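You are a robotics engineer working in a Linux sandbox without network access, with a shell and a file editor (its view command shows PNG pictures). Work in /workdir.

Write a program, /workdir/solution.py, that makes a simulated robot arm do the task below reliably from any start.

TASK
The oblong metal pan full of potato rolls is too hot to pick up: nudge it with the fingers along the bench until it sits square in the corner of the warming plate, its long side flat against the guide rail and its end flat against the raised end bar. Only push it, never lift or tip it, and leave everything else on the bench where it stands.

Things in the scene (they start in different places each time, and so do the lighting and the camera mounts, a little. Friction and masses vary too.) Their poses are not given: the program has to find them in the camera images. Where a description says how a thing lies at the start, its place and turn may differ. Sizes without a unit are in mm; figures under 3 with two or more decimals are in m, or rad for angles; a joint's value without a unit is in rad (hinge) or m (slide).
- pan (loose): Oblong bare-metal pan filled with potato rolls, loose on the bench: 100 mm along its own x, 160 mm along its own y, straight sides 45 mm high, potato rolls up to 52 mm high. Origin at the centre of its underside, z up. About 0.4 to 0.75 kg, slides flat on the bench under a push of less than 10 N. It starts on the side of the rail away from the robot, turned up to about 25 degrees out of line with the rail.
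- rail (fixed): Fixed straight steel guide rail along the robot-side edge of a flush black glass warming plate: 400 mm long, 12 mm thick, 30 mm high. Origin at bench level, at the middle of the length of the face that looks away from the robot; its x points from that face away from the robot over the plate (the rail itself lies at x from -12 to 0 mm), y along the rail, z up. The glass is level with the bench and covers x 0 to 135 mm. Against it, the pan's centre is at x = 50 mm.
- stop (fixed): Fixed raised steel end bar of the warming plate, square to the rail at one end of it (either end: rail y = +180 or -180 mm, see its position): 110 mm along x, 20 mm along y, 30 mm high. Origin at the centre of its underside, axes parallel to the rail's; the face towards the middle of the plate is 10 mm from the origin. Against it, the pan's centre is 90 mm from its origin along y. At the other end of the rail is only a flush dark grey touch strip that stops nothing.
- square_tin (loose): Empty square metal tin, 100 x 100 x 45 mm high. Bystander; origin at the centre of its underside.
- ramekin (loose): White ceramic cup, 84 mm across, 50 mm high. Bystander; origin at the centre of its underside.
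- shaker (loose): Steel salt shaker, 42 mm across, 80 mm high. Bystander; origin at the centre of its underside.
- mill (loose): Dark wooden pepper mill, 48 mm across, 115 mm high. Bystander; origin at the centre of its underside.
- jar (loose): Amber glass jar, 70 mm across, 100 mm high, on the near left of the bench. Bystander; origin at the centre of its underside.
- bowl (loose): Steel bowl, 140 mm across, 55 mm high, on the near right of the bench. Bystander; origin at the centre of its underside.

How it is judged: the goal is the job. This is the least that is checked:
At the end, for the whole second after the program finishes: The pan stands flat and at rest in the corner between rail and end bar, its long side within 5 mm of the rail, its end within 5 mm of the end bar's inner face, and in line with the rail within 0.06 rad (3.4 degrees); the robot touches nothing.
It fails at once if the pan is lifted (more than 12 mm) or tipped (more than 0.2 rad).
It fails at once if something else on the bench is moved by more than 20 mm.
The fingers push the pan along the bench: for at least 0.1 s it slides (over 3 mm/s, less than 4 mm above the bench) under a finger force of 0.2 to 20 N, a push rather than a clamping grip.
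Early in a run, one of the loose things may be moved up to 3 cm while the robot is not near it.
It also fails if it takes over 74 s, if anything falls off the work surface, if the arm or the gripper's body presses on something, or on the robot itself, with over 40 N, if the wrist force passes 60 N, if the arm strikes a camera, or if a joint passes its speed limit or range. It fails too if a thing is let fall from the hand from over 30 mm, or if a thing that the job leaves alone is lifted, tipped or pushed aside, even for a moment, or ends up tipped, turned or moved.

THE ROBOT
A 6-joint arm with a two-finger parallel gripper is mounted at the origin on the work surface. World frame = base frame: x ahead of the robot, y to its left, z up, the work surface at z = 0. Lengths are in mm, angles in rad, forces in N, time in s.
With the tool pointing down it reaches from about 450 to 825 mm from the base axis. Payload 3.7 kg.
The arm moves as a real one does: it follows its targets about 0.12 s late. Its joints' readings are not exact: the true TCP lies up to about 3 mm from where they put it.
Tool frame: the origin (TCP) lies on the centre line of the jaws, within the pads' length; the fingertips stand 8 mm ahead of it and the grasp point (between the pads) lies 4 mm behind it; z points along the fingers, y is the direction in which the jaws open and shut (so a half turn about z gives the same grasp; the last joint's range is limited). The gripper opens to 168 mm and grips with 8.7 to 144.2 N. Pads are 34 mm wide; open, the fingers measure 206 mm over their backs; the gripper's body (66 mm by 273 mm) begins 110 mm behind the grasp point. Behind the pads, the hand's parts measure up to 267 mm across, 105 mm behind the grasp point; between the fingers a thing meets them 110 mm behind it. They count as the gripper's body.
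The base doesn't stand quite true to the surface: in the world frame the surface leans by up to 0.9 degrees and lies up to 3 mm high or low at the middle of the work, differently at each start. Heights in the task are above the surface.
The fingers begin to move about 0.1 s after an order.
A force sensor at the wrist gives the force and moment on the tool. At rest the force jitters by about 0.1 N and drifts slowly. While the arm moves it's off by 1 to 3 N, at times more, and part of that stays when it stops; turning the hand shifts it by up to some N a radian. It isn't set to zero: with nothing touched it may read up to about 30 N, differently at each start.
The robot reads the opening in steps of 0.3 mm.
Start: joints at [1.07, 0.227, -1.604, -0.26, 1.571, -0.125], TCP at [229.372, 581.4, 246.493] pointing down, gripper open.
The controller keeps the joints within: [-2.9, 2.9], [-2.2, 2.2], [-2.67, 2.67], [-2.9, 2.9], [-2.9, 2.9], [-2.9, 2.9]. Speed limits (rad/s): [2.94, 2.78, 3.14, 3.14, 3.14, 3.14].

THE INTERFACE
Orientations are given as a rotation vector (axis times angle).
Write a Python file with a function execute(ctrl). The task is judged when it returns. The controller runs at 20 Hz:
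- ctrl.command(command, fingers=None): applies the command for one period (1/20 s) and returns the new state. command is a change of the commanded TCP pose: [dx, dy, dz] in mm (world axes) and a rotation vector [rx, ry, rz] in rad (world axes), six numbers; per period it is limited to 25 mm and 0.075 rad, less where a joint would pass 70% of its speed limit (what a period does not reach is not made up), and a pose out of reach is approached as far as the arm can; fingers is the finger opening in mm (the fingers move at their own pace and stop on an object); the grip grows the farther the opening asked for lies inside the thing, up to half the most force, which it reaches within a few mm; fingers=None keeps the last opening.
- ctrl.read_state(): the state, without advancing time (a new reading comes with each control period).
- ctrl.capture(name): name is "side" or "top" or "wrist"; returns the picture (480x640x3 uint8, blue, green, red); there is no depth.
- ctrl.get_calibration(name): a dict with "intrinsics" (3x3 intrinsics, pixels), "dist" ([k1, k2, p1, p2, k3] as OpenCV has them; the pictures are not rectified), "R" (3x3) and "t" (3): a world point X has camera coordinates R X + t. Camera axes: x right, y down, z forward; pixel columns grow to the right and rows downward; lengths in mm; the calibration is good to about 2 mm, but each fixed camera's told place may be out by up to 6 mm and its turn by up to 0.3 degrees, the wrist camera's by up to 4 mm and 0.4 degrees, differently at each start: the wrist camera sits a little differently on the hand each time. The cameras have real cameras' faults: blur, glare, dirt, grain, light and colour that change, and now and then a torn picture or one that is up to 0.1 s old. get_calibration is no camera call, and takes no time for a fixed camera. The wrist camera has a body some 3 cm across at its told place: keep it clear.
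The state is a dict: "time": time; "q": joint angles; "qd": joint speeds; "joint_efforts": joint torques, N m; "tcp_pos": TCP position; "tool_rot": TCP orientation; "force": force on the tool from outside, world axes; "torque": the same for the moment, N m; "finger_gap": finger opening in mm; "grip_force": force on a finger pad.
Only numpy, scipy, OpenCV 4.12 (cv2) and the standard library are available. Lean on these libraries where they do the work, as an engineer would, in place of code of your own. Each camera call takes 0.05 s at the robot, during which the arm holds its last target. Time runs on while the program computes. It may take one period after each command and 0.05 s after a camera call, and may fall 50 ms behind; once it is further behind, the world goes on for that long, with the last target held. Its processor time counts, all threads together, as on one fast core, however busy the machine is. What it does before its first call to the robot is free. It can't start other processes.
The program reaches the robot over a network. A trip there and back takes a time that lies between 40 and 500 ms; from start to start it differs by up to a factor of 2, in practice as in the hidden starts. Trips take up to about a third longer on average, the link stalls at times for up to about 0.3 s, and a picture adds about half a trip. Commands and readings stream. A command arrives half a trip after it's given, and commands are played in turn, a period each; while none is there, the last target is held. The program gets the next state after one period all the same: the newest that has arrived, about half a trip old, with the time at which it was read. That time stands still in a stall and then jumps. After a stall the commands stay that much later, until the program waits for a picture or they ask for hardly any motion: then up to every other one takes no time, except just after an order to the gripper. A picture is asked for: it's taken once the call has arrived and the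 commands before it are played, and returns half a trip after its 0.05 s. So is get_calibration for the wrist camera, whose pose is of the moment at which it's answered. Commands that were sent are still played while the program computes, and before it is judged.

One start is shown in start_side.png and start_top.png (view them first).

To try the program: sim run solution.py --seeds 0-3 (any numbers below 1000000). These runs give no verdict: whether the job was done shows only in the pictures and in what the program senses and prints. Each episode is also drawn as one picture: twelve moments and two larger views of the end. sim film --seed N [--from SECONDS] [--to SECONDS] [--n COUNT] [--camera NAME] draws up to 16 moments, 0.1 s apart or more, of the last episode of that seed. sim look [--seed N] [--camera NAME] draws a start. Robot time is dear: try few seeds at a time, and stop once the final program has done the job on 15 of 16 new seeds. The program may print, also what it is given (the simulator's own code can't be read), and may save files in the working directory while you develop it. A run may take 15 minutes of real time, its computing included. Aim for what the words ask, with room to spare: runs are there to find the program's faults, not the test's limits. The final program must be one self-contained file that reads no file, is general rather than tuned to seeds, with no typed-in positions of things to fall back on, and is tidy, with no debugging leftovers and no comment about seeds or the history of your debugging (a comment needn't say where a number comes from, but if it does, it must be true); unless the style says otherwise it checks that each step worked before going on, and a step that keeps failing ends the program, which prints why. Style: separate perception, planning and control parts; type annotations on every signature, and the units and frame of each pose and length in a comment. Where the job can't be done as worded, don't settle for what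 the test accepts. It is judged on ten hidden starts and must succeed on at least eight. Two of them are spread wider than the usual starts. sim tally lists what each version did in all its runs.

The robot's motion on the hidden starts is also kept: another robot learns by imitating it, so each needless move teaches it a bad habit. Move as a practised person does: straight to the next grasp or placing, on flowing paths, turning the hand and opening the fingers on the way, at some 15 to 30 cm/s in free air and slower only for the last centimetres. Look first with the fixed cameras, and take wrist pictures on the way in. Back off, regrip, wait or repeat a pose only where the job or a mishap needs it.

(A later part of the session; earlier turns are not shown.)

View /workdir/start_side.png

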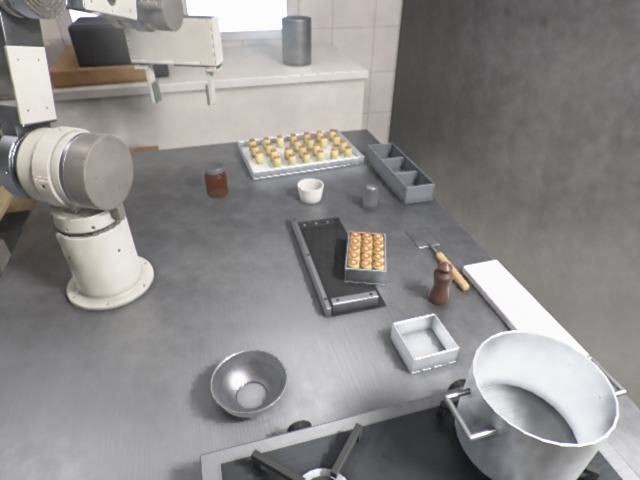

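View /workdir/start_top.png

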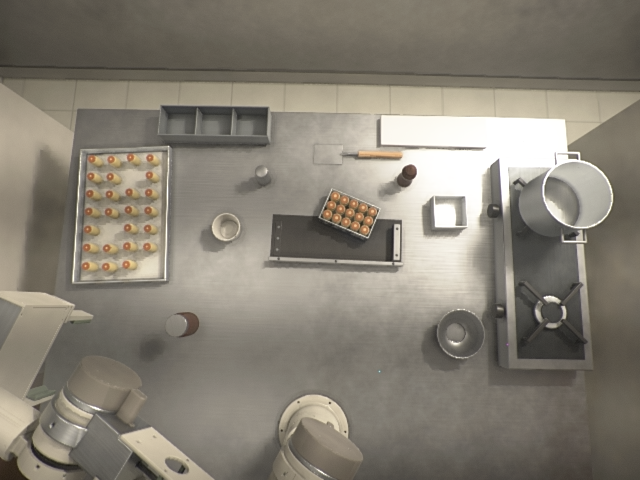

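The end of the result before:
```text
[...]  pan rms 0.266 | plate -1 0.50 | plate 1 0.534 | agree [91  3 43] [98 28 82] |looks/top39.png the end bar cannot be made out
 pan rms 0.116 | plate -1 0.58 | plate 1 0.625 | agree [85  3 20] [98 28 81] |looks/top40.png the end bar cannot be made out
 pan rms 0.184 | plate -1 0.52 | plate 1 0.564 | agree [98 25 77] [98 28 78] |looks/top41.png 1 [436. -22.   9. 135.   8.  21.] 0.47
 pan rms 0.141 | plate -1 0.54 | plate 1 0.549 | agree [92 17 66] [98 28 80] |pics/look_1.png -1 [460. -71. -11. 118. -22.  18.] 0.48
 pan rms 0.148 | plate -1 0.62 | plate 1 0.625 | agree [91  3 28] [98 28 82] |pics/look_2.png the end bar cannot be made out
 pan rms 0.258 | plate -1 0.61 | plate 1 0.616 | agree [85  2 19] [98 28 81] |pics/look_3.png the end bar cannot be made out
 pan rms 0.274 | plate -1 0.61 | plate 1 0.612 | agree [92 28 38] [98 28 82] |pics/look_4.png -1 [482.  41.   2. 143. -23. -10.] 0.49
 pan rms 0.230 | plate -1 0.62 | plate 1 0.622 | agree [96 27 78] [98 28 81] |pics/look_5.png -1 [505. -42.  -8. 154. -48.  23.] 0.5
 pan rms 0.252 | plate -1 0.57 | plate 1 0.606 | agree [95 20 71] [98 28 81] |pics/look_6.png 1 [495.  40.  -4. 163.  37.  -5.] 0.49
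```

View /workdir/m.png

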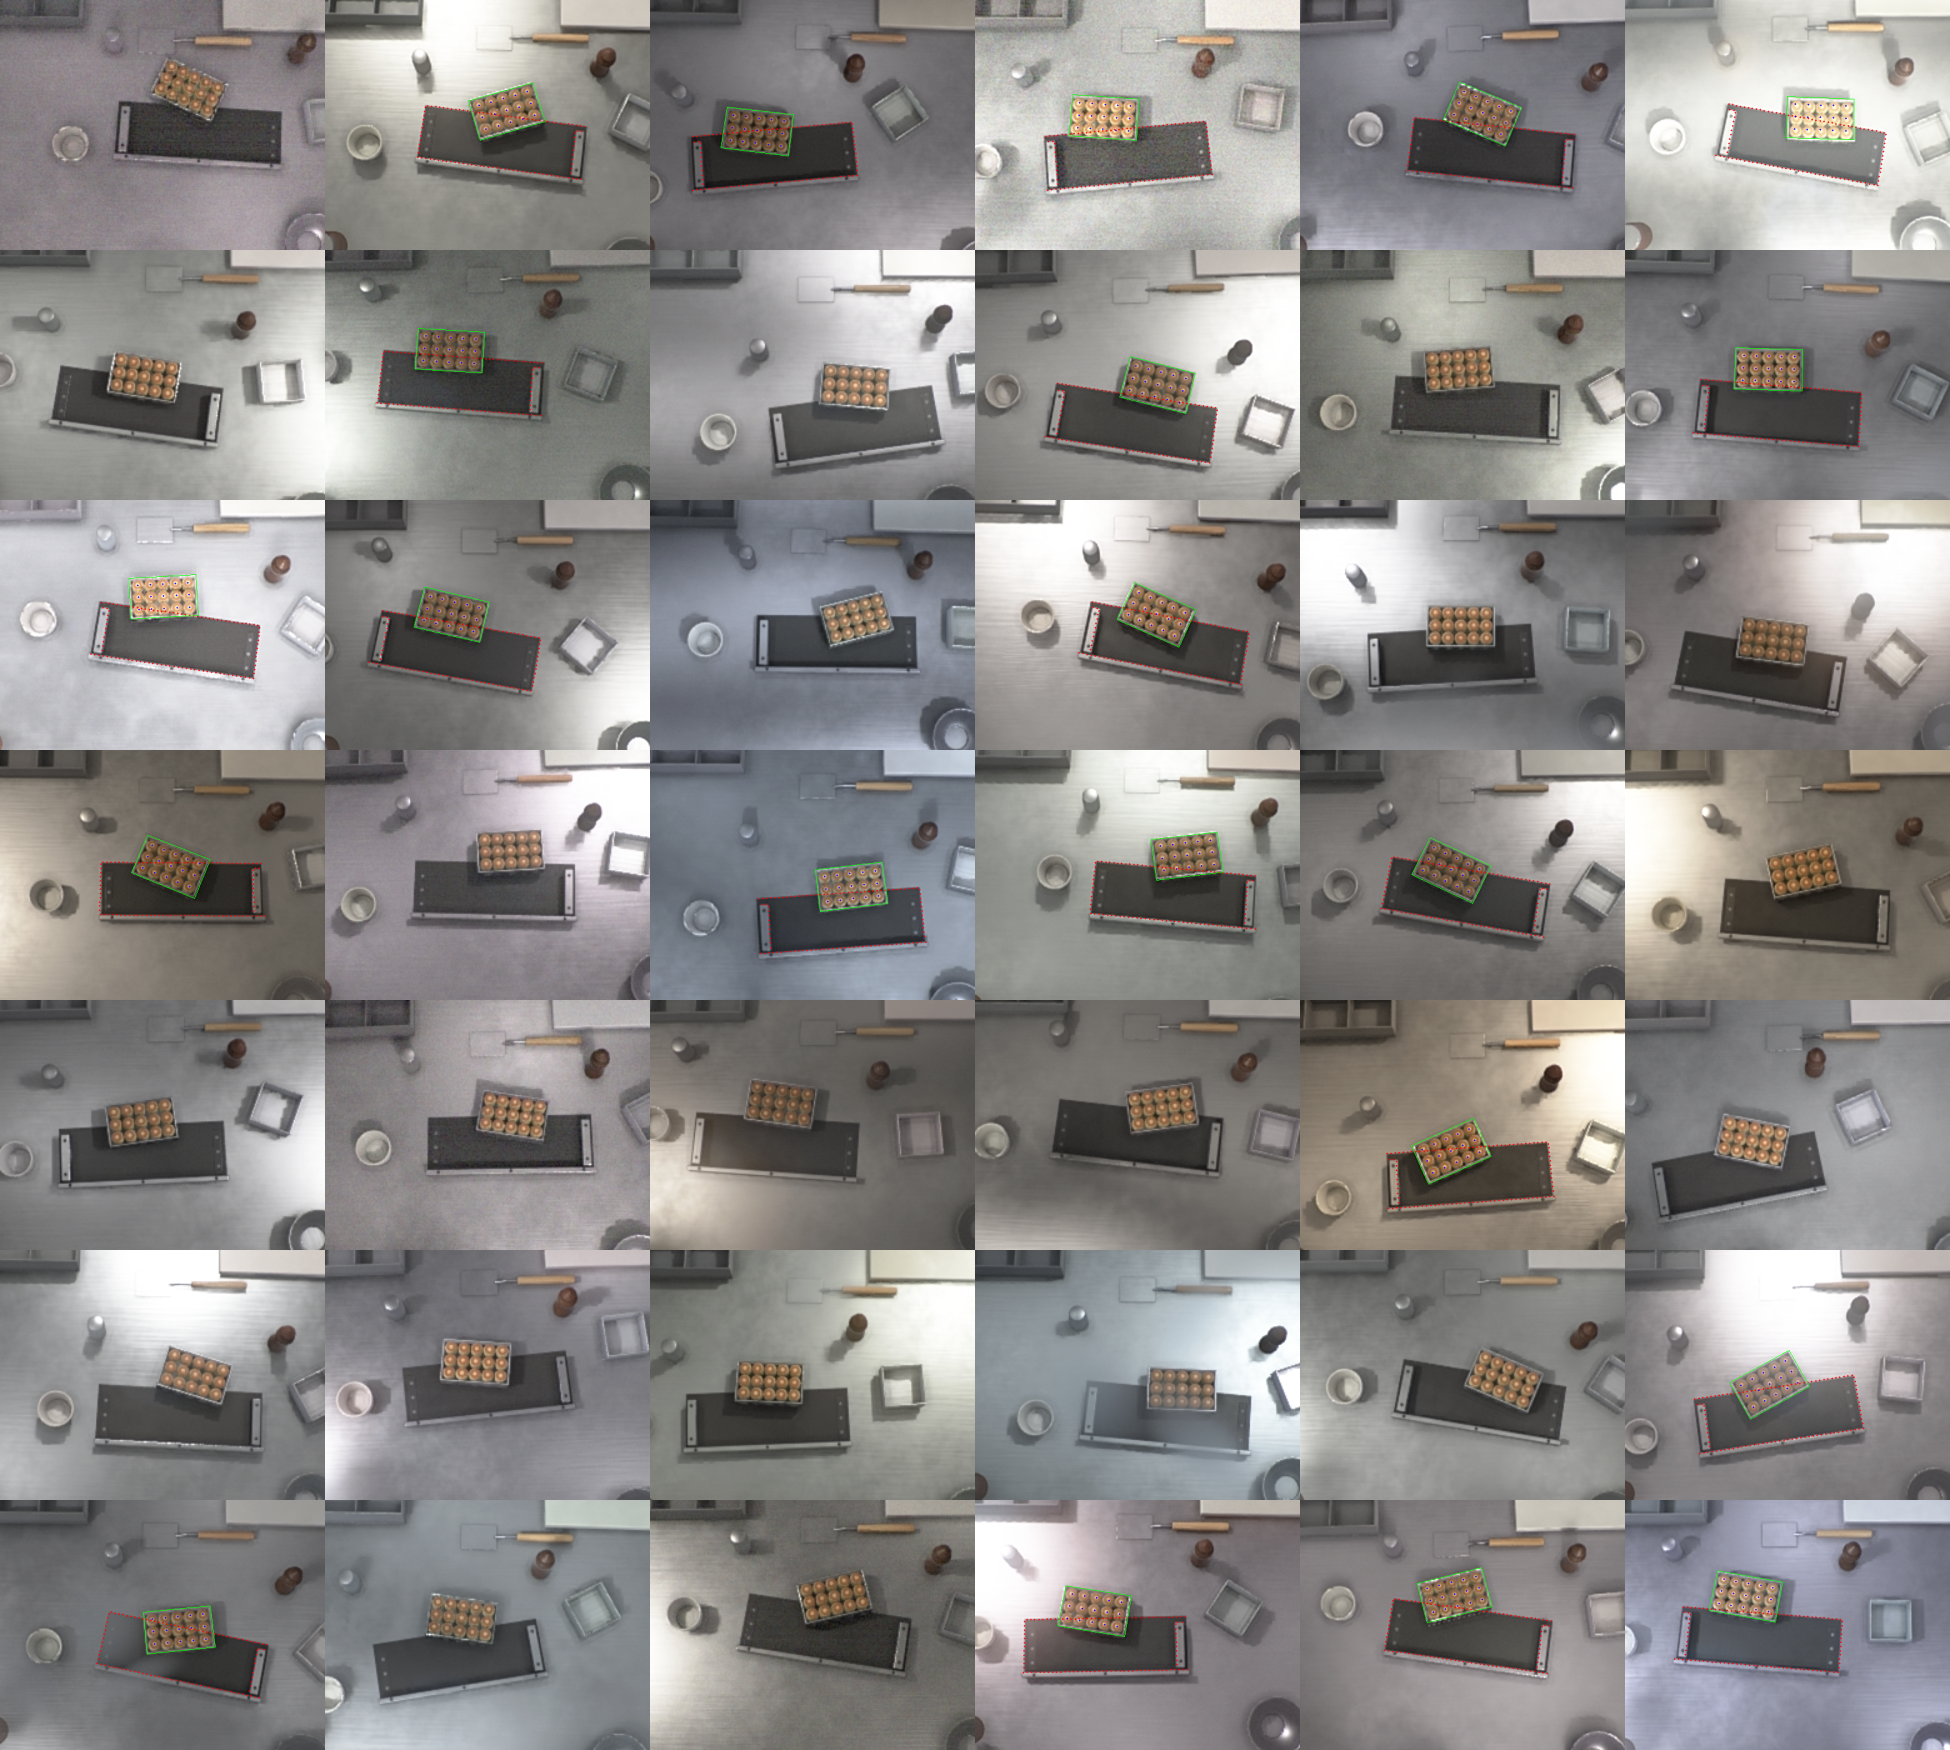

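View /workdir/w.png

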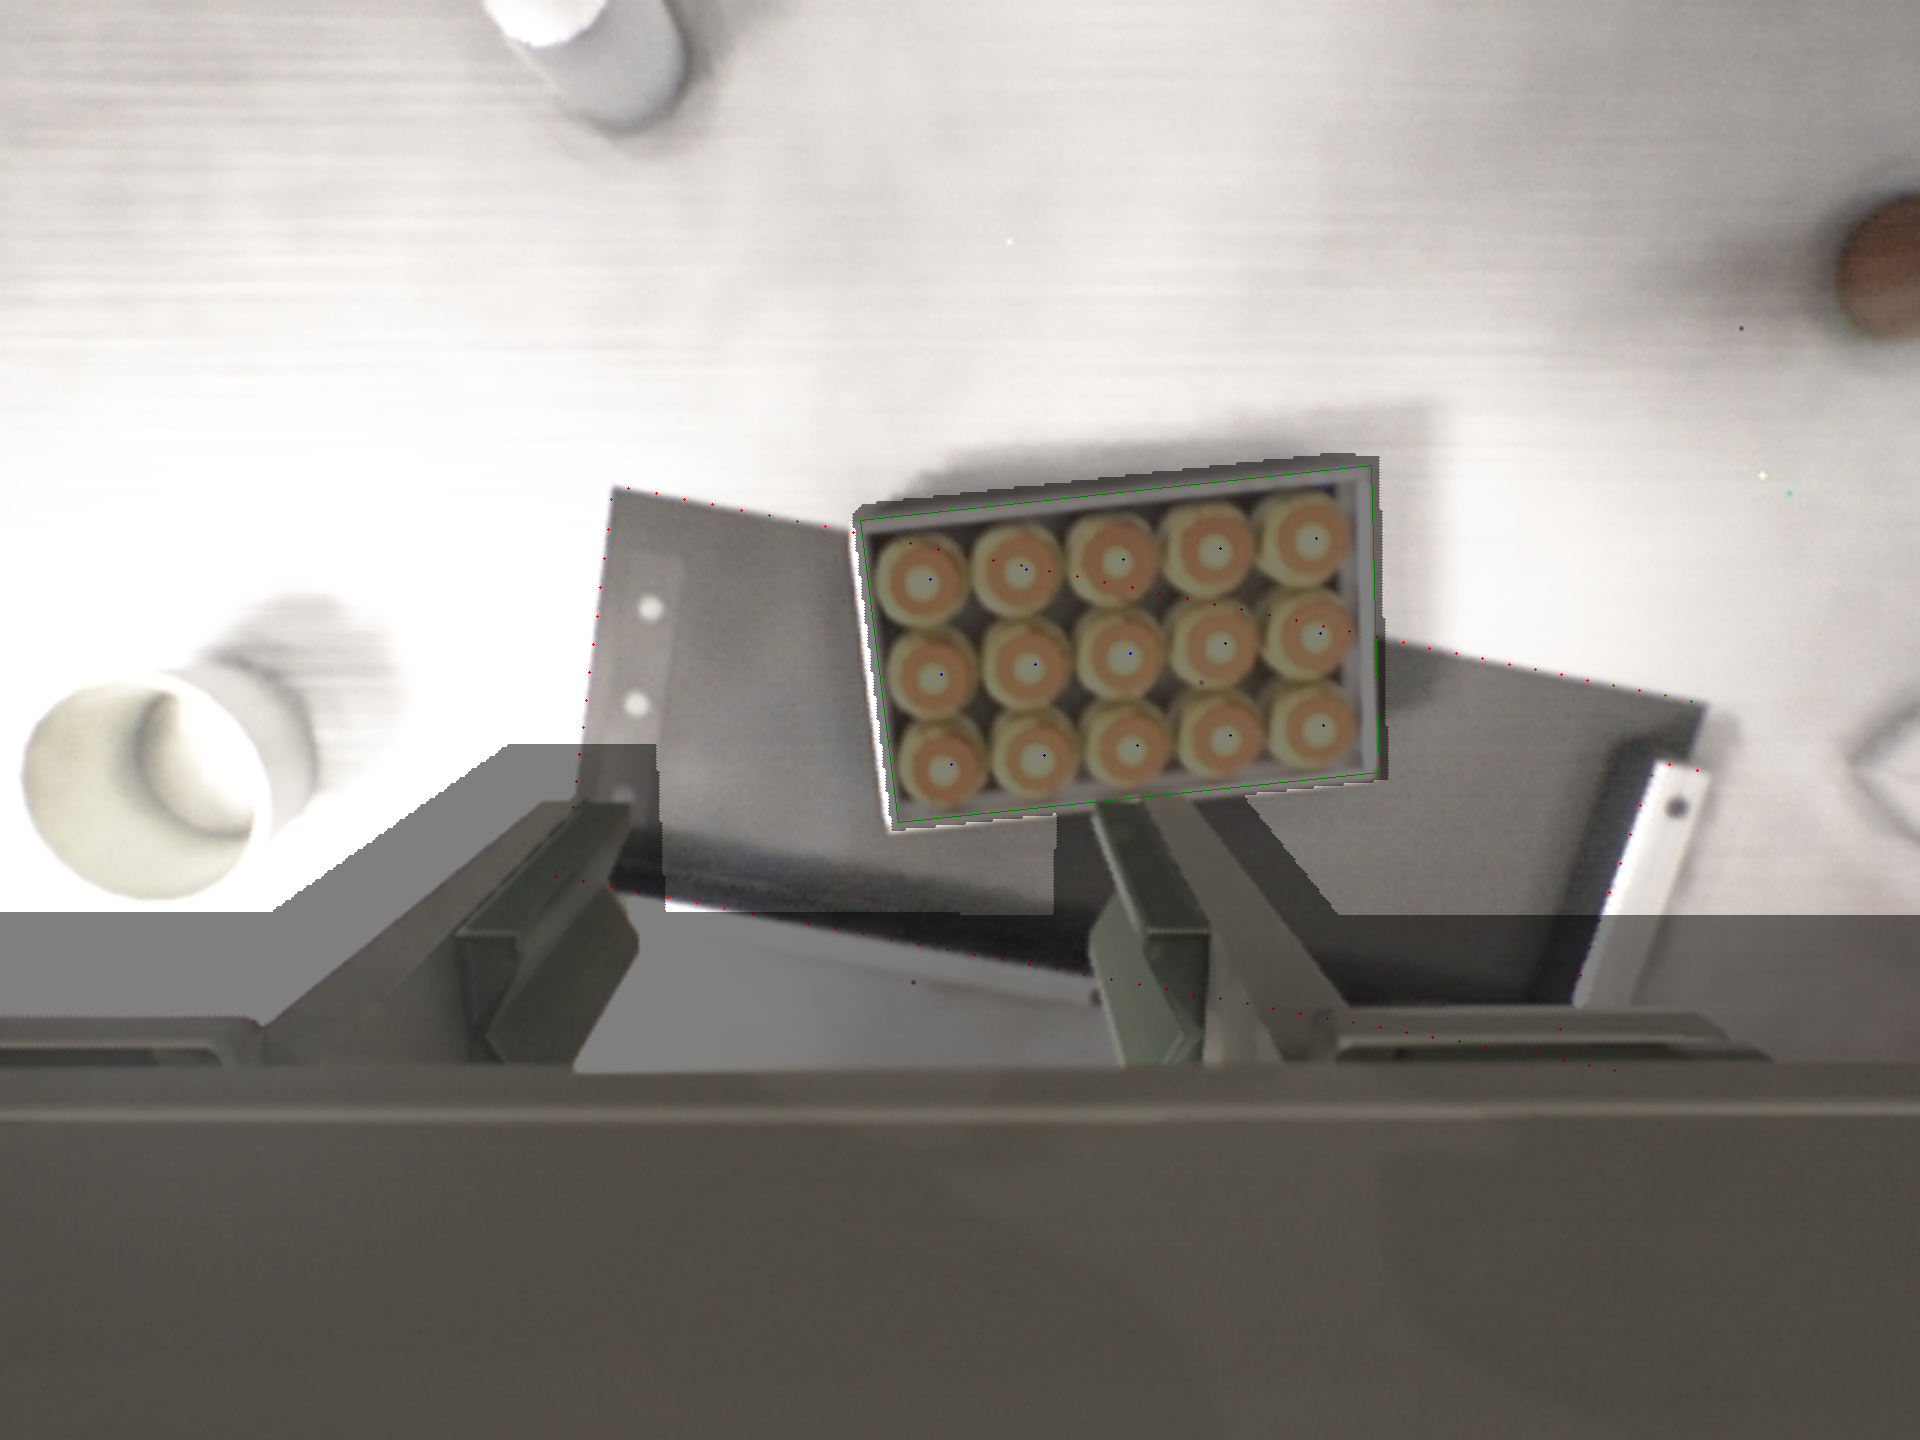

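```bash
cd /workdir; python3 - <<'E'
s=open('part1.py').read()
a=s.index('def fit_pan'); b=s.index('def plate_edges')
s=s[:a]+'''def fit_pan(view: View, pan: Frame, height_spread: float) -> Frame:
    """Refine the pan's world pose on the rolls' pale cores; z may move by about a spread (mm)."""
    step = 0.4
    radius = np.linalg.norm(grid((8.0, 8.0), step, 0.0), axis=-1)
    core = np.clip((ROLL_CORE_RADIUS + 1 - radius) / 2, 0, 1).astype(np.float32)
    window = grid((14.0, 14.0), step, ROLL_HEIGHT)
    middle = len(core) // 2
    start_z = pan.z
    for _ in range(2):
        tops, found = [], []
        for x, y in ROLL_CENTRES:
            points = pan.to_parent(window + (x, y, 0))
            green = view.read(view.green, points)
            if np.isnan(green).any():
                continue
            _, match, _, (col, row) = cv2.minMaxLoc(
                cv2.matchTemplate(green, core, cv2.TM_CCOEFF_NORMED))
            if match > MIN_MATCH:
                tops.append((x, y, ROLL_HEIGHT))
                found.append(points[row + middle, col + middle])
        if len(tops) < 6:
            raise StepFailed("too few of the pan's rolls can be made out")
        pixels = view.camera.project(np.array(found))

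        def misfit(pose: Array) -> Array:
            error = view.camera.project(Frame(*pose).to_parent(np.array(tops))) - pixels
            return np.append(error, 0.5 * (pose[2] - start_z) / height_spread)

        fit = least_squares(misfit, [pan.x, pan.y, pan.z, pan.yaw], x_scale=[1, 1, 1, 0.01],
                            loss="soft_l1", f_scale=0.5)
        pan = Frame(*fit.x)
    print("  pan rms", np.sqrt(np.mean(fit.fun ** 2)).round(2), len(tops))
    if np.percentile(np.abs(fit.fun), 85) > PIXEL_TOLERANCE:
        raise StepFailed("the rolls in the picture do not fit the pan")
    return pan


'''+s[b:]
s=s.replace('''        self.red = (red - green) / (red + green + 30)
''','''        self.green = green
''').replace('self.red, self.b','self.green, self.b')
s=s.replace('ROLL_RADIUS = 11.0\n','ROLL_RADIUS = 11.0\nROLL_CORE_RADIUS = 4.5\n')
s=s.replace('MIN_PAN_MATCH = 0.5\nMIN_PLATE_MATCH = 0.3\n','MIN_MATCH = 0.5                          # least correlation with a template\nPIXEL_TOLERANCE = 1.5                    # how far a feature may lie from its model\n').replace('MIN_PAN_MATCH','MIN_MATCH')
s=s.replace('''        per_mm = along[:, ::-1] * (1, -1) / (along ** 2).sum(axis=1, keepdims=True)
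''','''        crossing = along[:, ::-1] * (1, -1) / np.linalg.norm(along, axis=1, keepdims=True)
''').replace('(error * per_mm).sum(axis=1), 2 * (pose[2] - start_z) / height_spread)','(error * crossing).sum(axis=1), (pose[2] - start_z) / height_spread)').replace('< 2.0]','< PIXEL_TOLERANCE]')
s=s.replace('''((-body_x, -body_y, BODY_Z - 70), (body_x + margin, body_y, BODY_Z))):''','''((-body_x, -body_y, BODY_Z - 50), (body_x, body_y, BODY_Z))):''').replace('BODY_Z = -109.0','BODY_Z = -114.0').replace('margin = 5.0','margin = 3.0')
s=s.replace('fit_plate(view, rail, side, 0.1)','fit_plate(view, rail, side, 0.5)')
s=s.replace('''        print("  plate", side, best)\n''','')
open('part1.py','w').write(s)
E
cat > part2.py <<'E'


# --------------------------------------------------------------------------------------------
# Planning
#
# A hand pose is (x, y, z, yaw): the TCP in mm and the heading of the tool's x in rad, with the
# fingers pointing down. A path is an Nx5 array of closely spaced hand poses, each followed by
# the top speed (mm/s) at that place.
# --------------------------------------------------------------------------------------------

PERIOD = 0.05
OPENING = 90.0         # mm between the pads; puts the fingers near both ends of the pan's side
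PUSH_HEIGHT = 26.0     # mm, TCP above the bench while pushing
CROSS_HEIGHT = 115.0   # mm, TCP above the bench while passing over the pan
LOOK_HEIGHT = 150.0    # mm, TCP above the bench for wrist pictures
CLEARANCE = 15.0       # mm kept between a finger and the pan before a push
CREEP_ZONE = 8.0       # mm before the expected contact at which a push slows to a creep
END_PUSH_X = 12.0      # mm, pan frame; pushed here, the pan's leading corner leans on the rail
FREE_SPEED = 280.0     # mm/s
NEAR_SPEED = 160.0     # mm/s, beside the pan
PUSH_SPEED = 90.0      # mm/s
TOUCH_SPEED = 45.0     # mm/s, as a finger meets the pan
CREEP_SPEED = 5.0      # mm/s
ACCELERATION = 600.0   # mm/s^2
TURN_RADIUS = 150.0    # mm of travel that a radian of yaw counts for


def rounded(*waypoints: tuple[Array, float, float]) -> Array:
    """A path with rounded corners through waypoints, in their frame.

    A waypoint is a hand pose, the top speed (mm/s) on the way to it, and how far (mm) before
    and after it the path may leave the straight lines.
    """
    poses = np.array([pose for pose, _, _ in waypoints], float)
    lengths = np.linalg.norm(np.diff(poses, axis=0) * (1, 1, 1, TURN_RADIUS), axis=1) + 1e-9
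    share = np.linspace(0, 1, 40)[1:, None]
    pieces = [np.append(poses[0], waypoints[1][1])[None]]
    for i, (_, speed, blend) in enumerate(waypoints[1:], start=1):
        enter = poses[i] + (poses[i - 1] - poses[i]) * min(blend / lengths[i - 1], 0.5)
        line = pieces[-1][-1, :4] * (1 - share) + enter * share
        pieces.append(np.c_[line, np.full(len(share), speed)])
        if blend > 0:
            leave = poses[i] + (poses[i + 1] - poses[i]) * min(blend / lengths[i], 0.5)
            arc = (1 - share) ** 2 * enter + 2 * share * (1 - share) * poses[i] + share ** 2 * leave
            pieces.append(np.c_[arc, np.full(len(share), speed)])
    return np.vstack(pieces)


def in_world(frame: Frame, poses: Array) -> Array:
    """A hand pose or a path, given in a frame, in the world."""
    result = np.array(poses, float)
    result[..., :3] = frame.to_parent(result[..., :3])
    result[..., 3] += frame.yaw
    return result


def in_frame(frame: Frame, pose: Array) -> Array:
    """A world hand pose in a frame."""
    local = Frame(*pose).within(frame)
    return np.array([local.x, local.y, local.z, local.yaw])


def timed(path: Array, end_speed: float) -> Array:
    """The path's hand poses (Nx4), one per period, from rest to an end speed (mm/s)."""
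    moves = np.diff(path[:, :4], axis=0) * (1, 1, 1, TURN_RADIUS)
    lengths = np.linalg.norm(moves, axis=1)
    real = lengths > 1e-6
    path, moves, lengths = path[np.r_[True, real]], moves[real], lengths[real]
    bends = np.linalg.norm(np.diff(moves / lengths[:, None], axis=0), axis=1)
    radii = (lengths[1:] + lengths[:-1]) / 2 / (bends + 1e-9)
    limits = np.minimum(path[:, 4], np.r_[np.inf, np.sqrt(ACCELERATION * radii), np.inf])

    knots = np.r_[0, np.cumsum(lengths)]
    places, spacing = np.linspace(0, knots[-1], int(knots[-1] * 4) + 3, retstep=True)
    squares = np.interp(places, knots, limits) ** 2
    squares[0], squares[-1] = 0.0, end_speed ** 2
    ramp = 2 * ACCELERATION * places
    squares = np.minimum.accumulate(squares - ramp) + ramp
    squares = np.minimum.accumulate((squares + ramp)[::-1])[::-1] - ramp
    speeds = np.sqrt(np.maximum(squares, 0))
    times = np.r_[0, np.cumsum(2 * spacing / (speeds[1:] + speeds[:-1]))]
    ticks = np.linspace(0, times[-1], int(np.ceil(times[-1] / PERIOD)) + 1)[1:]
    reached = np.interp(ticks, times, places)
    return np.column_stack([np.interp(reached, knots, column) for column in path[:, :4].T])


def look_pose(scene: Scene) -> Array:
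    """The world hand pose from which the wrist camera sees the rail, the end bar and the pan."""
    pan = scene.pan.within(scene.rail)
    return in_world(scene.rail, (35.0, pan.y + 20.0 * scene.side, LOOK_HEIGHT, 0.0))


def plan_to_look(start: Array, scene: Scene) -> Array:
    """World path from a world hand pose, high above the bench, to the look pose."""
    return rounded((start, 0, 0), (look_pose(scene), FREE_SPEED, 0))


def behind_side(pan: Array, gap: float, height: float) -> Array:
    """The hand pose with both fingers a gap (mm) behind the far side of a pan at (x, y, yaw)."""
    x, y = pan[:2] + turn(pan[2])[:, 0] * (PAN_HALF_WIDTH + PAD_HALF_WIDTH + gap)
    return np.array([x, y, height, pan[2]])


def pan_track(scene: Scene) -> Array:
    """Pan poses (x, y, yaw; rail frame) from where it is to just short of the rail."""
    pan = scene.pan.within(scene.rail)
    share = np.linspace(0, 1, 21)
    end_x = min(PAN_HALF_WIDTH + CREEP_ZONE, pan.x)
    travel = pan.x - end_x
    y = pan.y - np.tan(pan.yaw) * travel * 0.4 * (1 - np.clip(1 - share / 0.8, 0, 1) ** 2)
    yaw = pan.yaw * np.clip(1 - share / 0.8, 0, 1)
    return np.c_[pan.x - travel * share, y, yaw]


def plan_side_push(start: Array, scene: Scene, track: Array) -> Array:
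    """World path from the look pose, over the pan, down behind it and along its track."""
    first = track[0]
    path = rounded((in_frame(scene.rail, start), 0, 0),
                   (behind_side(first, CLEARANCE, CROSS_HEIGHT), FREE_SPEED, 50.0),
                   (behind_side(first, CLEARANCE, PUSH_HEIGHT), NEAR_SPEED, 10.0),
                   (behind_side(first, 0.0, PUSH_HEIGHT), TOUCH_SPEED, 0))
    pushing = [np.append(behind_side(pan, 0.0, PUSH_HEIGHT), PUSH_SPEED) for pan in track[1:]]
    return in_world(scene.rail, np.vstack([path, pushing]))


def plan_end_push(start: Array, scene: Scene) -> Array:
    """World path from the end of the side push, round the pan's corner and along the rail.

    The path is laid out for the pad edge that does the pushing, in the frame of the pan as the
    fingers have just seated it. The other finger stays clear of the pan's far side.
    """
    side = scene.side
    x, y, _, _ = in_frame(scene.rail, start)
    pan = Frame(*in_world(scene.rail, (x - PAD_HALF_WIDTH - PAN_HALF_WIDTH, y, 0.0, 0.0)))
    beside = PAN_HALF_WIDTH + 8.0
    behind = -side * (PAN_HALF_LENGTH + CLEARANCE)
    swing = -side * np.arcsin((beside - END_PUSH_X) / OPENING)
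    travel = max(STOP_INNER_Y - PAN_HALF_LENGTH - side * y - CREEP_ZONE, 1.0)
    edge = np.array([-PAD_HALF_WIDTH, -side * OPENING / 2])  # tool x, and leftwards of it
    path = rounded(
        ((PAN_HALF_WIDTH, edge[1], PUSH_HEIGHT, 0.0), 0, 0),
        ((beside, edge[1] - 4.0 * side, PUSH_HEIGHT, 0.0), NEAR_SPEED, 4.0),
        ((beside, behind, PUSH_HEIGHT, 0.0), NEAR_SPEED, 14.0),
        ((END_PUSH_X, behind, PUSH_HEIGHT, swing), NEAR_SPEED, 10.0),
        ((END_PUSH_X, -side * PAN_HALF_LENGTH, PUSH_HEIGHT, swing), TOUCH_SPEED, 0),
        ((END_PUSH_X - 1.0, side * (travel - PAN_HALF_LENGTH), PUSH_HEIGHT, swing), PUSH_SPEED, 0))
    path[:, :2] -= [turn(yaw) @ edge for yaw in path[:, 3]]
    return in_world(pan, path)


def plan_withdrawal(start: Array, scene: Scene) -> Array:
    """World path from a pushing pose, off the pan and up to a pose that looks at the corner."""
    here = in_frame(scene.rail, start)
    clear = here + (6.0, -8.0 * scene.side, 4.0, 0.0)
    return in_world(scene.rail, rounded(
        (here, 0, 0),
        (clear, NEAR_SPEED, 5.0),
        (np.r_[clear[:2], CROSS_HEIGHT, clear[3]], FREE_SPEED, 45.0),
        ((25.0, 70.0 * scene.side, LOOK_HEIGHT, 0.0), FREE_SPEED, 0)))


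# --------------------------------------------------------------------------------------------
# Control
# --------------------------------------------------------------------------------------------

SEAT_FORCE = 5.0    # N above the sliding force: the pan has met the rail or the end bar
BLOCK_FORCE = 22.0  # N of change along a path: something is in the way
GAP_TOLERANCE = 3.0  # mm
ATTEMPTS = 3


def tool_matrix(state: dict[str, Any]) -> Array:
    """The tool's 4x4 world pose (mm) in a state."""
    pose = np.eye(4)
    pose[:3, :3] = Rotation.from_rotvec(state["tool_rot"]).as_matrix()
    pose[:3, 3] = state["tcp_pos"]
    return pose


def hand_pose(state: dict[str, Any]) -> Array:
    """The world hand pose in a state."""
    tool = tool_matrix(state)
    return np.append(tool[:3, 3], np.arctan2(tool[1, 0], tool[0, 0]))


class Robot:
    """The arm, driven by world hand poses, and its cameras."""

    def __init__(self, ctrl: Any) -> None:
        self.ctrl = ctrl
        self.state = ctrl.read_state()
        self.target = hand_pose(self.state)
        self.wrist_camera = Camera.from_calibration(ctrl.get_calibration("wrist"))
        self.wrist_camera_tool = tool_matrix(self.state)

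    @property
    def force(self) -> Array:
        """The wrist force (N, world axes), with the sensor's offset."""
        return np.array(self.state["force"])

    def step(self, pose: Array) -> None:
        """Spend one period moving the target to a world hand pose."""
        dx, dy, dz, dyaw = pose - self.target
        self.state = self.ctrl.command([dx, dy, dz, 0.0, 0.0, dyaw], fingers=OPENING)
        self.target = np.array(pose)

    def follow(self, path: Array, end_speed: float = 0.0) -> None:
        """Run along a world path, ending at a speed (mm/s)."""
        free = self.force
        for pose in timed(path, end_speed):
            self.step(pose)
            if np.linalg.norm(self.force - free) > BLOCK_FORCE:
                raise StepFailed("something is in the hand's way")

    def seat(self, direction: Array, what: str) -> Array:
        """Creep in a world direction (x, y) until the pan meets something; the hand pose then."""
        stride = np.r_[direction * CREEP_SPEED * PERIOD, 0.0, 0.0]
        loads = [-self.force[:2] @ direction]
        for k in range(int(2.5 * CREEP_ZONE / (CREEP_SPEED * PERIOD))):
            self.step(self.target + stride)
            loads.append(-self.force[:2] @ direction)
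            if loads[-1] > np.median(loads) + SEAT_FORCE:
                print("  seat", what, k * CREEP_SPEED * PERIOD, np.round(loads, 1))
                return hand_pose(self.state)
        raise StepFailed(f"the pan did not meet the {what}")

    def settle(self) -> None:
        """Hold the target until the arm has all but caught up with it."""
        for _ in range(30):
            if np.linalg.norm(hand_pose(self.state)[:3] - self.target[:3]) < 3.0:
                return
            self.step(self.target)
        raise StepFailed("the arm does not reach its target")

    def fixed_view(self, name: str) -> View:
        return View(self.ctrl.capture(name), Camera.from_calibration(self.ctrl.get_calibration(name)))

    def wrist_view(self) -> View:
        self.settle()
        picture = self.ctrl.capture("wrist")
        self.state = self.ctrl.read_state()
        tool = tool_matrix(self.state)
        view = View(picture, self.wrist_camera.carried(self.wrist_camera_tool, tool))
        view.hide_hand(tool, self.state["finger_gap"])
        return view


def first_success(attempts: list[Callable[[], Scene]]) -> Scene:
    """The scene from the first attempt that yields one."""
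    for attempt in attempts[:-1]:
        try:
            return attempt()
        except StepFailed as reason:
            print(f"Looking again: {reason}.")
    return attempts[-1]()


def push_into_corner(robot: Robot, scene: Scene) -> None:
    across, along = turn(scene.rail.yaw).T
    robot.follow(plan_side_push(robot.target, scene, pan_track(scene)), CREEP_SPEED)
    robot.seat(-across, "rail")
    robot.follow(plan_end_push(robot.target, scene), CREEP_SPEED)
    robot.seat(scene.side * along, "end bar")
    robot.follow(plan_withdrawal(robot.target, scene))


def execute(ctrl: Any) -> None:
    robot = Robot(ctrl)
    try:
        scene = first_success([lambda name=name: survey(robot.fixed_view(name))
                               for name in ("top", "side", "top", "side")])
        print(scene)
        robot.follow(plan_to_look(robot.target, scene))
        scene = first_success([lambda: inspect(robot.wrist_view(), scene)] * 3)
        print(scene)
        push_into_corner(robot, scene)
        scene = first_success([lambda: inspect(robot.wrist_view(), scene)] * 3)
        print(scene, scene.gaps())
    except StepFailed as reason:
        print(f"Giving up: {reason}.")
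E
cat > tail.py <<'E'

import pickle, glob
class Rec:
    def __init__(s,c): s.c=c; s.log=[]
    def command(s,cmd,fingers=None):
        st=s.c.command(cmd,fingers=fingers); s.log.append(('cmd',np.array(cmd),st)); return st
    def read_state(s):
        st=s.c.read_state(); s.log.append(('state',None,st)); return st
    def capture(s,n):
        p=s.c.capture(n); s.log.append(('pic',n,p)); return p
    def get_calibration(s,n):
        p=s.c.get_calibration(n); s.log.append(('cal',n,p)); return p
_execute=execute
def execute(ctrl):
    r=Rec(ctrl)
    try: _execute(r)
    finally:
        f='data/r%03d_%d.pkl'%(len(glob.glob('data/r*.pkl')),abs(r.log[0][2]['force'][0])*1000); pickle.dump(r.log,open(f,'wb')); print(f)
E
cat part1.py part2.py > solution.py; cat solution.py tail.py > dev.py
OMP_NUM_THREADS=1 python3 t1.py | sed 's/np.float64//g' | awk '/^  /{printf "%s |", substr($0,2,30); next}{print}'
cat > t2.py <<'E'
from solution import *
np.set_printoptions(precision=2,suppress=True,linewidth=150)
sc=Scene(Frame(575,-73,0,.109),Frame(455,-71,0,-.196),-1)
p=np.array([229,581,246,1.195])
for f,e in ((lambda p:plan_to_look(p,sc),0),(lambda p:plan_side_push(p,sc,pan_track(sc)),5),(lambda p:plan_end_push(p,sc),5),(lambda p:plan_withdrawal(p,sc),0)):
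    T=timed(f(p),e); v=np.diff(np.vstack([p,T]),axis=0)/.05
    print(len(T)*.05,np.linalg.norm(v[:,:3],axis=1).round(),np.abs(v[:,3]).max()); p=T[-1]; print(in_frame(sc.rail,p))
E
python3 t2.py
```

View /workdir/w.png

```text
 pan rms 0.04 15 | agree [98 28 80] [98 28 80] |Scene(pan=Frame(x=(579.7085392449383), y=(-71.9377423385612), z=(5.054463934195568e-05), yaw=(0.10468750300217818)), rail=Frame(x=(459.9778296451147), y=(-71.51762168361218), z=(1.4911076494682525), yaw=(-0.19885522722126223)), side=-1)
 pan rms 0.14 15 | agree [98 28 65] [98 28 65] |Scene(pan=Frame(x=(574.8968729924413), y=(-76.63844741482136), z=(0.0004065929694621928), yaw=(0.10827879790730233)), rail=Frame(x=(455.813288194504), y=(-75.91766866506207), z=(0.3508478940005067), yaw=(-0.1911947383784925)), side=-1)
 pan rms 0.12 12 | agree [37 23 71] [37 23 71] |Scene(pan=Frame(x=(574.4747505987737), y=(-72.50047727970235), z=(-1.2203695477167649), yaw=(0.11009544287441575)), rail=Frame(x=(454.2004846466285), y=(-70.64135894347565), z=(-3.0030558213153116), yaw=(-0.19473884323492183)), side=-1) 0.295256129
 pan rms 0.15 15 | agree [98 28 87] [98 28 87] |looks/top6.png 1 [ 512. -119.   -3.  167.   32.  -22.] 0.56
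 pan rms 0.08 15 | agree [98 28 78] [98 28 78] |looks/top7.png -1 [489. -62.  -7. 139.  -1.  24.] 0.57
 pan rms 0.09 15 | agree [98 28 81] [98 28 81] |looks/top8.png 1 [454.  54.   6. 124.  29. -12.] 0.55
 pan rms 0.06 15 | agree [98 28 82] [98 28 82] |looks/top9.png 1 [456. -17.   6. 158.  48.  -9.] 0.55
 pan rms 0.09 15 | agree [98 28 81] [98 28 81] |looks/top10.png -1 [ 464. -100.   -6.  153.  -34.  -17.] 0.56
 pan rms 0.11 15 | agree [98 28 82] [98 28 82] |looks/top11.png 1 [485. -56. -10. 128. -36.   8.] 0.56
 pan rms 0.17 15 | agree [98 28 83] [98 28 83] |looks/top12.png -1 [457.  34.  -8. 132.   8.  -1.] 0.55
 pan rms 0.1 15 | agree [98 28 82] [98 28 82] |looks/top13.png -1 [511.  35.  -4. 138. -31.   1.] 0.55
 pan rms 0.16 15 | agree [98 28 81] [98 28 81] |looks/top14.png 1 [ 412. -146.    9.  154.  -12.  -13.] 0.65
 pan rms 0.06 15 | agree [98 28 83] [98 28 83] |looks/top15.png 1 [415. -12.  -8. 162. -48.  -5.] 0.6
 pan rms 0.15 15 | agree [98 28 82] [98 28 82] |looks/top16.png -1 [450. -64.  -3. 154. -47.   8.] 0.58
 pan rms 0.1 15 | agree [98 28 83] [98 28 83] |looks/top17.png 1 [438.  -7.  -4. 164.  31.   3.] 0.56
 pan rms 0.12 15 | agree [98 28 82] [98 28 82] |looks/top18.png 1 [495. -57.  -8. 160.  44.  11.] 0.61
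 pan rms 0.07 15 | agree [98 28 82] [98 28 82] |looks/top19.png 1 [469.  55. -10. 146.  20.  -3.] 0.57
 pan rms 0.28 15 | agree [98 28 80] [98 28 80] |looks/top20.png 1 [491. -93.   0. 117. -46.  15.] 0.57
 pan rms 0.08 15 | agree [98 28 81] [98 28 81] |looks/top21.png 1 [489. -87. -11. 125.  33. -14.] 0.56
 pan rms 0.14 15 | agree [98 28 83] [98 28 83] |looks/top22.png 1 [454. -11.   4. 134. -28.  -4.] 0.64
 pan rms 0.14 15 | agree [98 28 83] [98 28 83] |looks/top23.png -1 [418.  40.  -9. 140.  18.   2.] 0.56
 pan rms 0.18 15 | agree [98 28 78] [98 28 78] |looks/top24.png -1 [497. -81.   0. 116. -28. -22.] 0.58
 pan rms 0.14 15 | agree [98 28 82] [98 28 82] |looks/top25.png -1 [498. -51.  -1. 153.  35.   5.] 0.61
 pan rms 0.07 15 | agree [98 28 82] [98 28 82] |looks/top26.png 1 [ 420. -108.    5.  141.  -29.    2.] 0.58
 pan rms 0.13 15 | agree [98 28 81] [98 28 81] |looks/top27.png -1 [ 483. -118.   -5.  160.   20.   12.] 0.58
 pan rms 0.18 15 | agree [98 28 80] [98 28 80] |looks/top28.png -1 [479. -33. -10. 118. -46. -15.] 0.73
 pan rms 0.2 15 | agree [98 28 81] [98 28 81] |looks/top29.png -1 [439. -73.  -4. 162. -13.  17.] 0.75
 pan rms 0.2 15 | agree [98 28 83] [98 28 83] |looks/top30.png 1 [460.  10.   3. 139.  -1.   5.] 0.59
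 pan rms 0.1 15 | agree [98 28 82] [98 28 82] |looks/top31.png -1 [488. -90.   2. 128.   7. -10.] 0.6
 pan rms 0.17 15 | agree [98 28 83] [98 28 83] |looks/top32.png 1 [478.  60.  -3. 166.  -8.  -4.] 0.61
 pan rms 0.26 15 | agree [98 28 82] [98 28 82] |looks/top33.png -1 [501. -27.  -7. 138.  49.  15.] 0.61
 pan rms 0.2 15 | agree [98 28 80] [98 28 80] |looks/top34.png 1 [409. -56.   5. 124.  37.  20.] 0.61
 pan rms 0.19 15 | agree [98 28 79] [98 28 79] |looks/top35.png 1 [409.  69.  12. 136. -50. -23.] 0.59
 pan rms 0.11 15 | agree [98 28 82] [98 28 82] |looks/top36.png -1 [431. -73.  -3. 163.  31. -15.] 0.6
 pan rms 0.19 15 | agree [98 28 83] [98 28 83] |looks/top37.png -1 [500. -41.   7. 126. -21. -11.] 0.75
 pan rms 0.11 15 | agree [98 28 82] [98 28 82] |looks/top38.png 1 [425.  71.   3. 148. -11.  -5.] 0.91
 pan rms 0.15 15 | agree [98 28 83] [98 28 83] |looks/top39.png 1 [431. -99.  -5. 130. -29.   3.] 0.89
 pan rms 0.19 15 | agree [98 28 82] [98 28 82] |looks/top40.png 1 [469. -66.  -9. 121. -47. -14.] 0.89
 pan rms 0.13 15 | agree [98 28 79] [98 28 79] |looks/top41.png 1 [436. -22.   9. 136.   8.  21.] 0.89
 pan rms 0.05 15 | agree [98 28 80] [98 28 80] |pics/look_1.png -1 [460. -71. -11. 118. -23.  17.] 0.87
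 pan rms 0.18 15 | agree [98 28 82] [98 28 82] |pics/look_2.png -1 [446.  21.  10. 159.  21. -18.] 0.73
 pan rms 0.27 15 | agree [98 28 80] [98 28 80] |pics/look_3.png -1 [511. -55.  -9. 154.   7.  22.] 0.58
 pan rms 0.09 15 | agree [98 28 81] [98 28 81] |pics/look_4.png -1 [482.  41.   2. 144. -25. -10.] 0.62
 pan rms 0.12 15 | agree [98 28 81] [98 28 81] |pics/look_5.png -1 [505. -42.  -8. 153. -48.  23.] 0.66
 pan rms 0.12 15 | agree [98 28 82] [98 28 82] |pics/look_6.png 1 [495.  40.  -4. 163.  38.  -5.] 0.61
3.1500000000000004 [ 14.  42.  71.  99. 127. 156. 184. 212. 240. 264. 266. 266. 266. 266. 266. 266. 266. 266. 266. 266. 266. 266. 266. 266. 266. 266. 266. 266. 266.
 266. 266. 266. 266. 266. 266. 266. 266. 266. 266. 266. 266. 266. 266. 266. 266. 266. 266. 266. 266. 266. 266. 266. 266. 264. 240. 212. 184. 156.
 127.  99.  71.  42.  14.] 0.5191876890105742
[ 35.     1.41 150.     0.  ]
2.75 [ 14.  43.  72. 101. 130. 158. 187. 216. 245. 268. 270. 270. 270. 254. 226. 198. 177. 165. 160. 164. 176. 187. 165. 160. 160. 155. 129.  99.  71.
  59.  61.  45.  45.  45.  40.  56.  68.  68.  68.  68.  68.  68.  68.  68.  68.  68.  68.  68.  68.  63.  48.  76.  79.  50.  20.] 0.481042020715829
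[125.    13.84  26.     0.  ]
2.6500000000000004 [ 15.  44.  68.  58.  64.  91. 121. 150. 152. 124.  92.  67.  49.  37.  41.  50.  52.  54.  56.  58.  58.  50.  38.  25.  32.  53.  50.  45.  45.
  45.  64.  88.  89.  89.  89.  89.  89.  89.  89.  89.  89.  89.  89.  89.  89.  89.  89.  89.  89.  89.  79.  49.  20.] 1.001899119665381
[106.61 -31.99  26.     0.54]
1.5 [ 14.  43.  70.  65.  61.  78. 106. 135. 164. 193. 213. 192. 172. 158. 150. 148. 153. 164. 182. 204. 214. 194. 171. 148. 125. 103.  80.  57.  34.
  11.] 1.094025388325315
[ 25. -70. 150.   0.]
```

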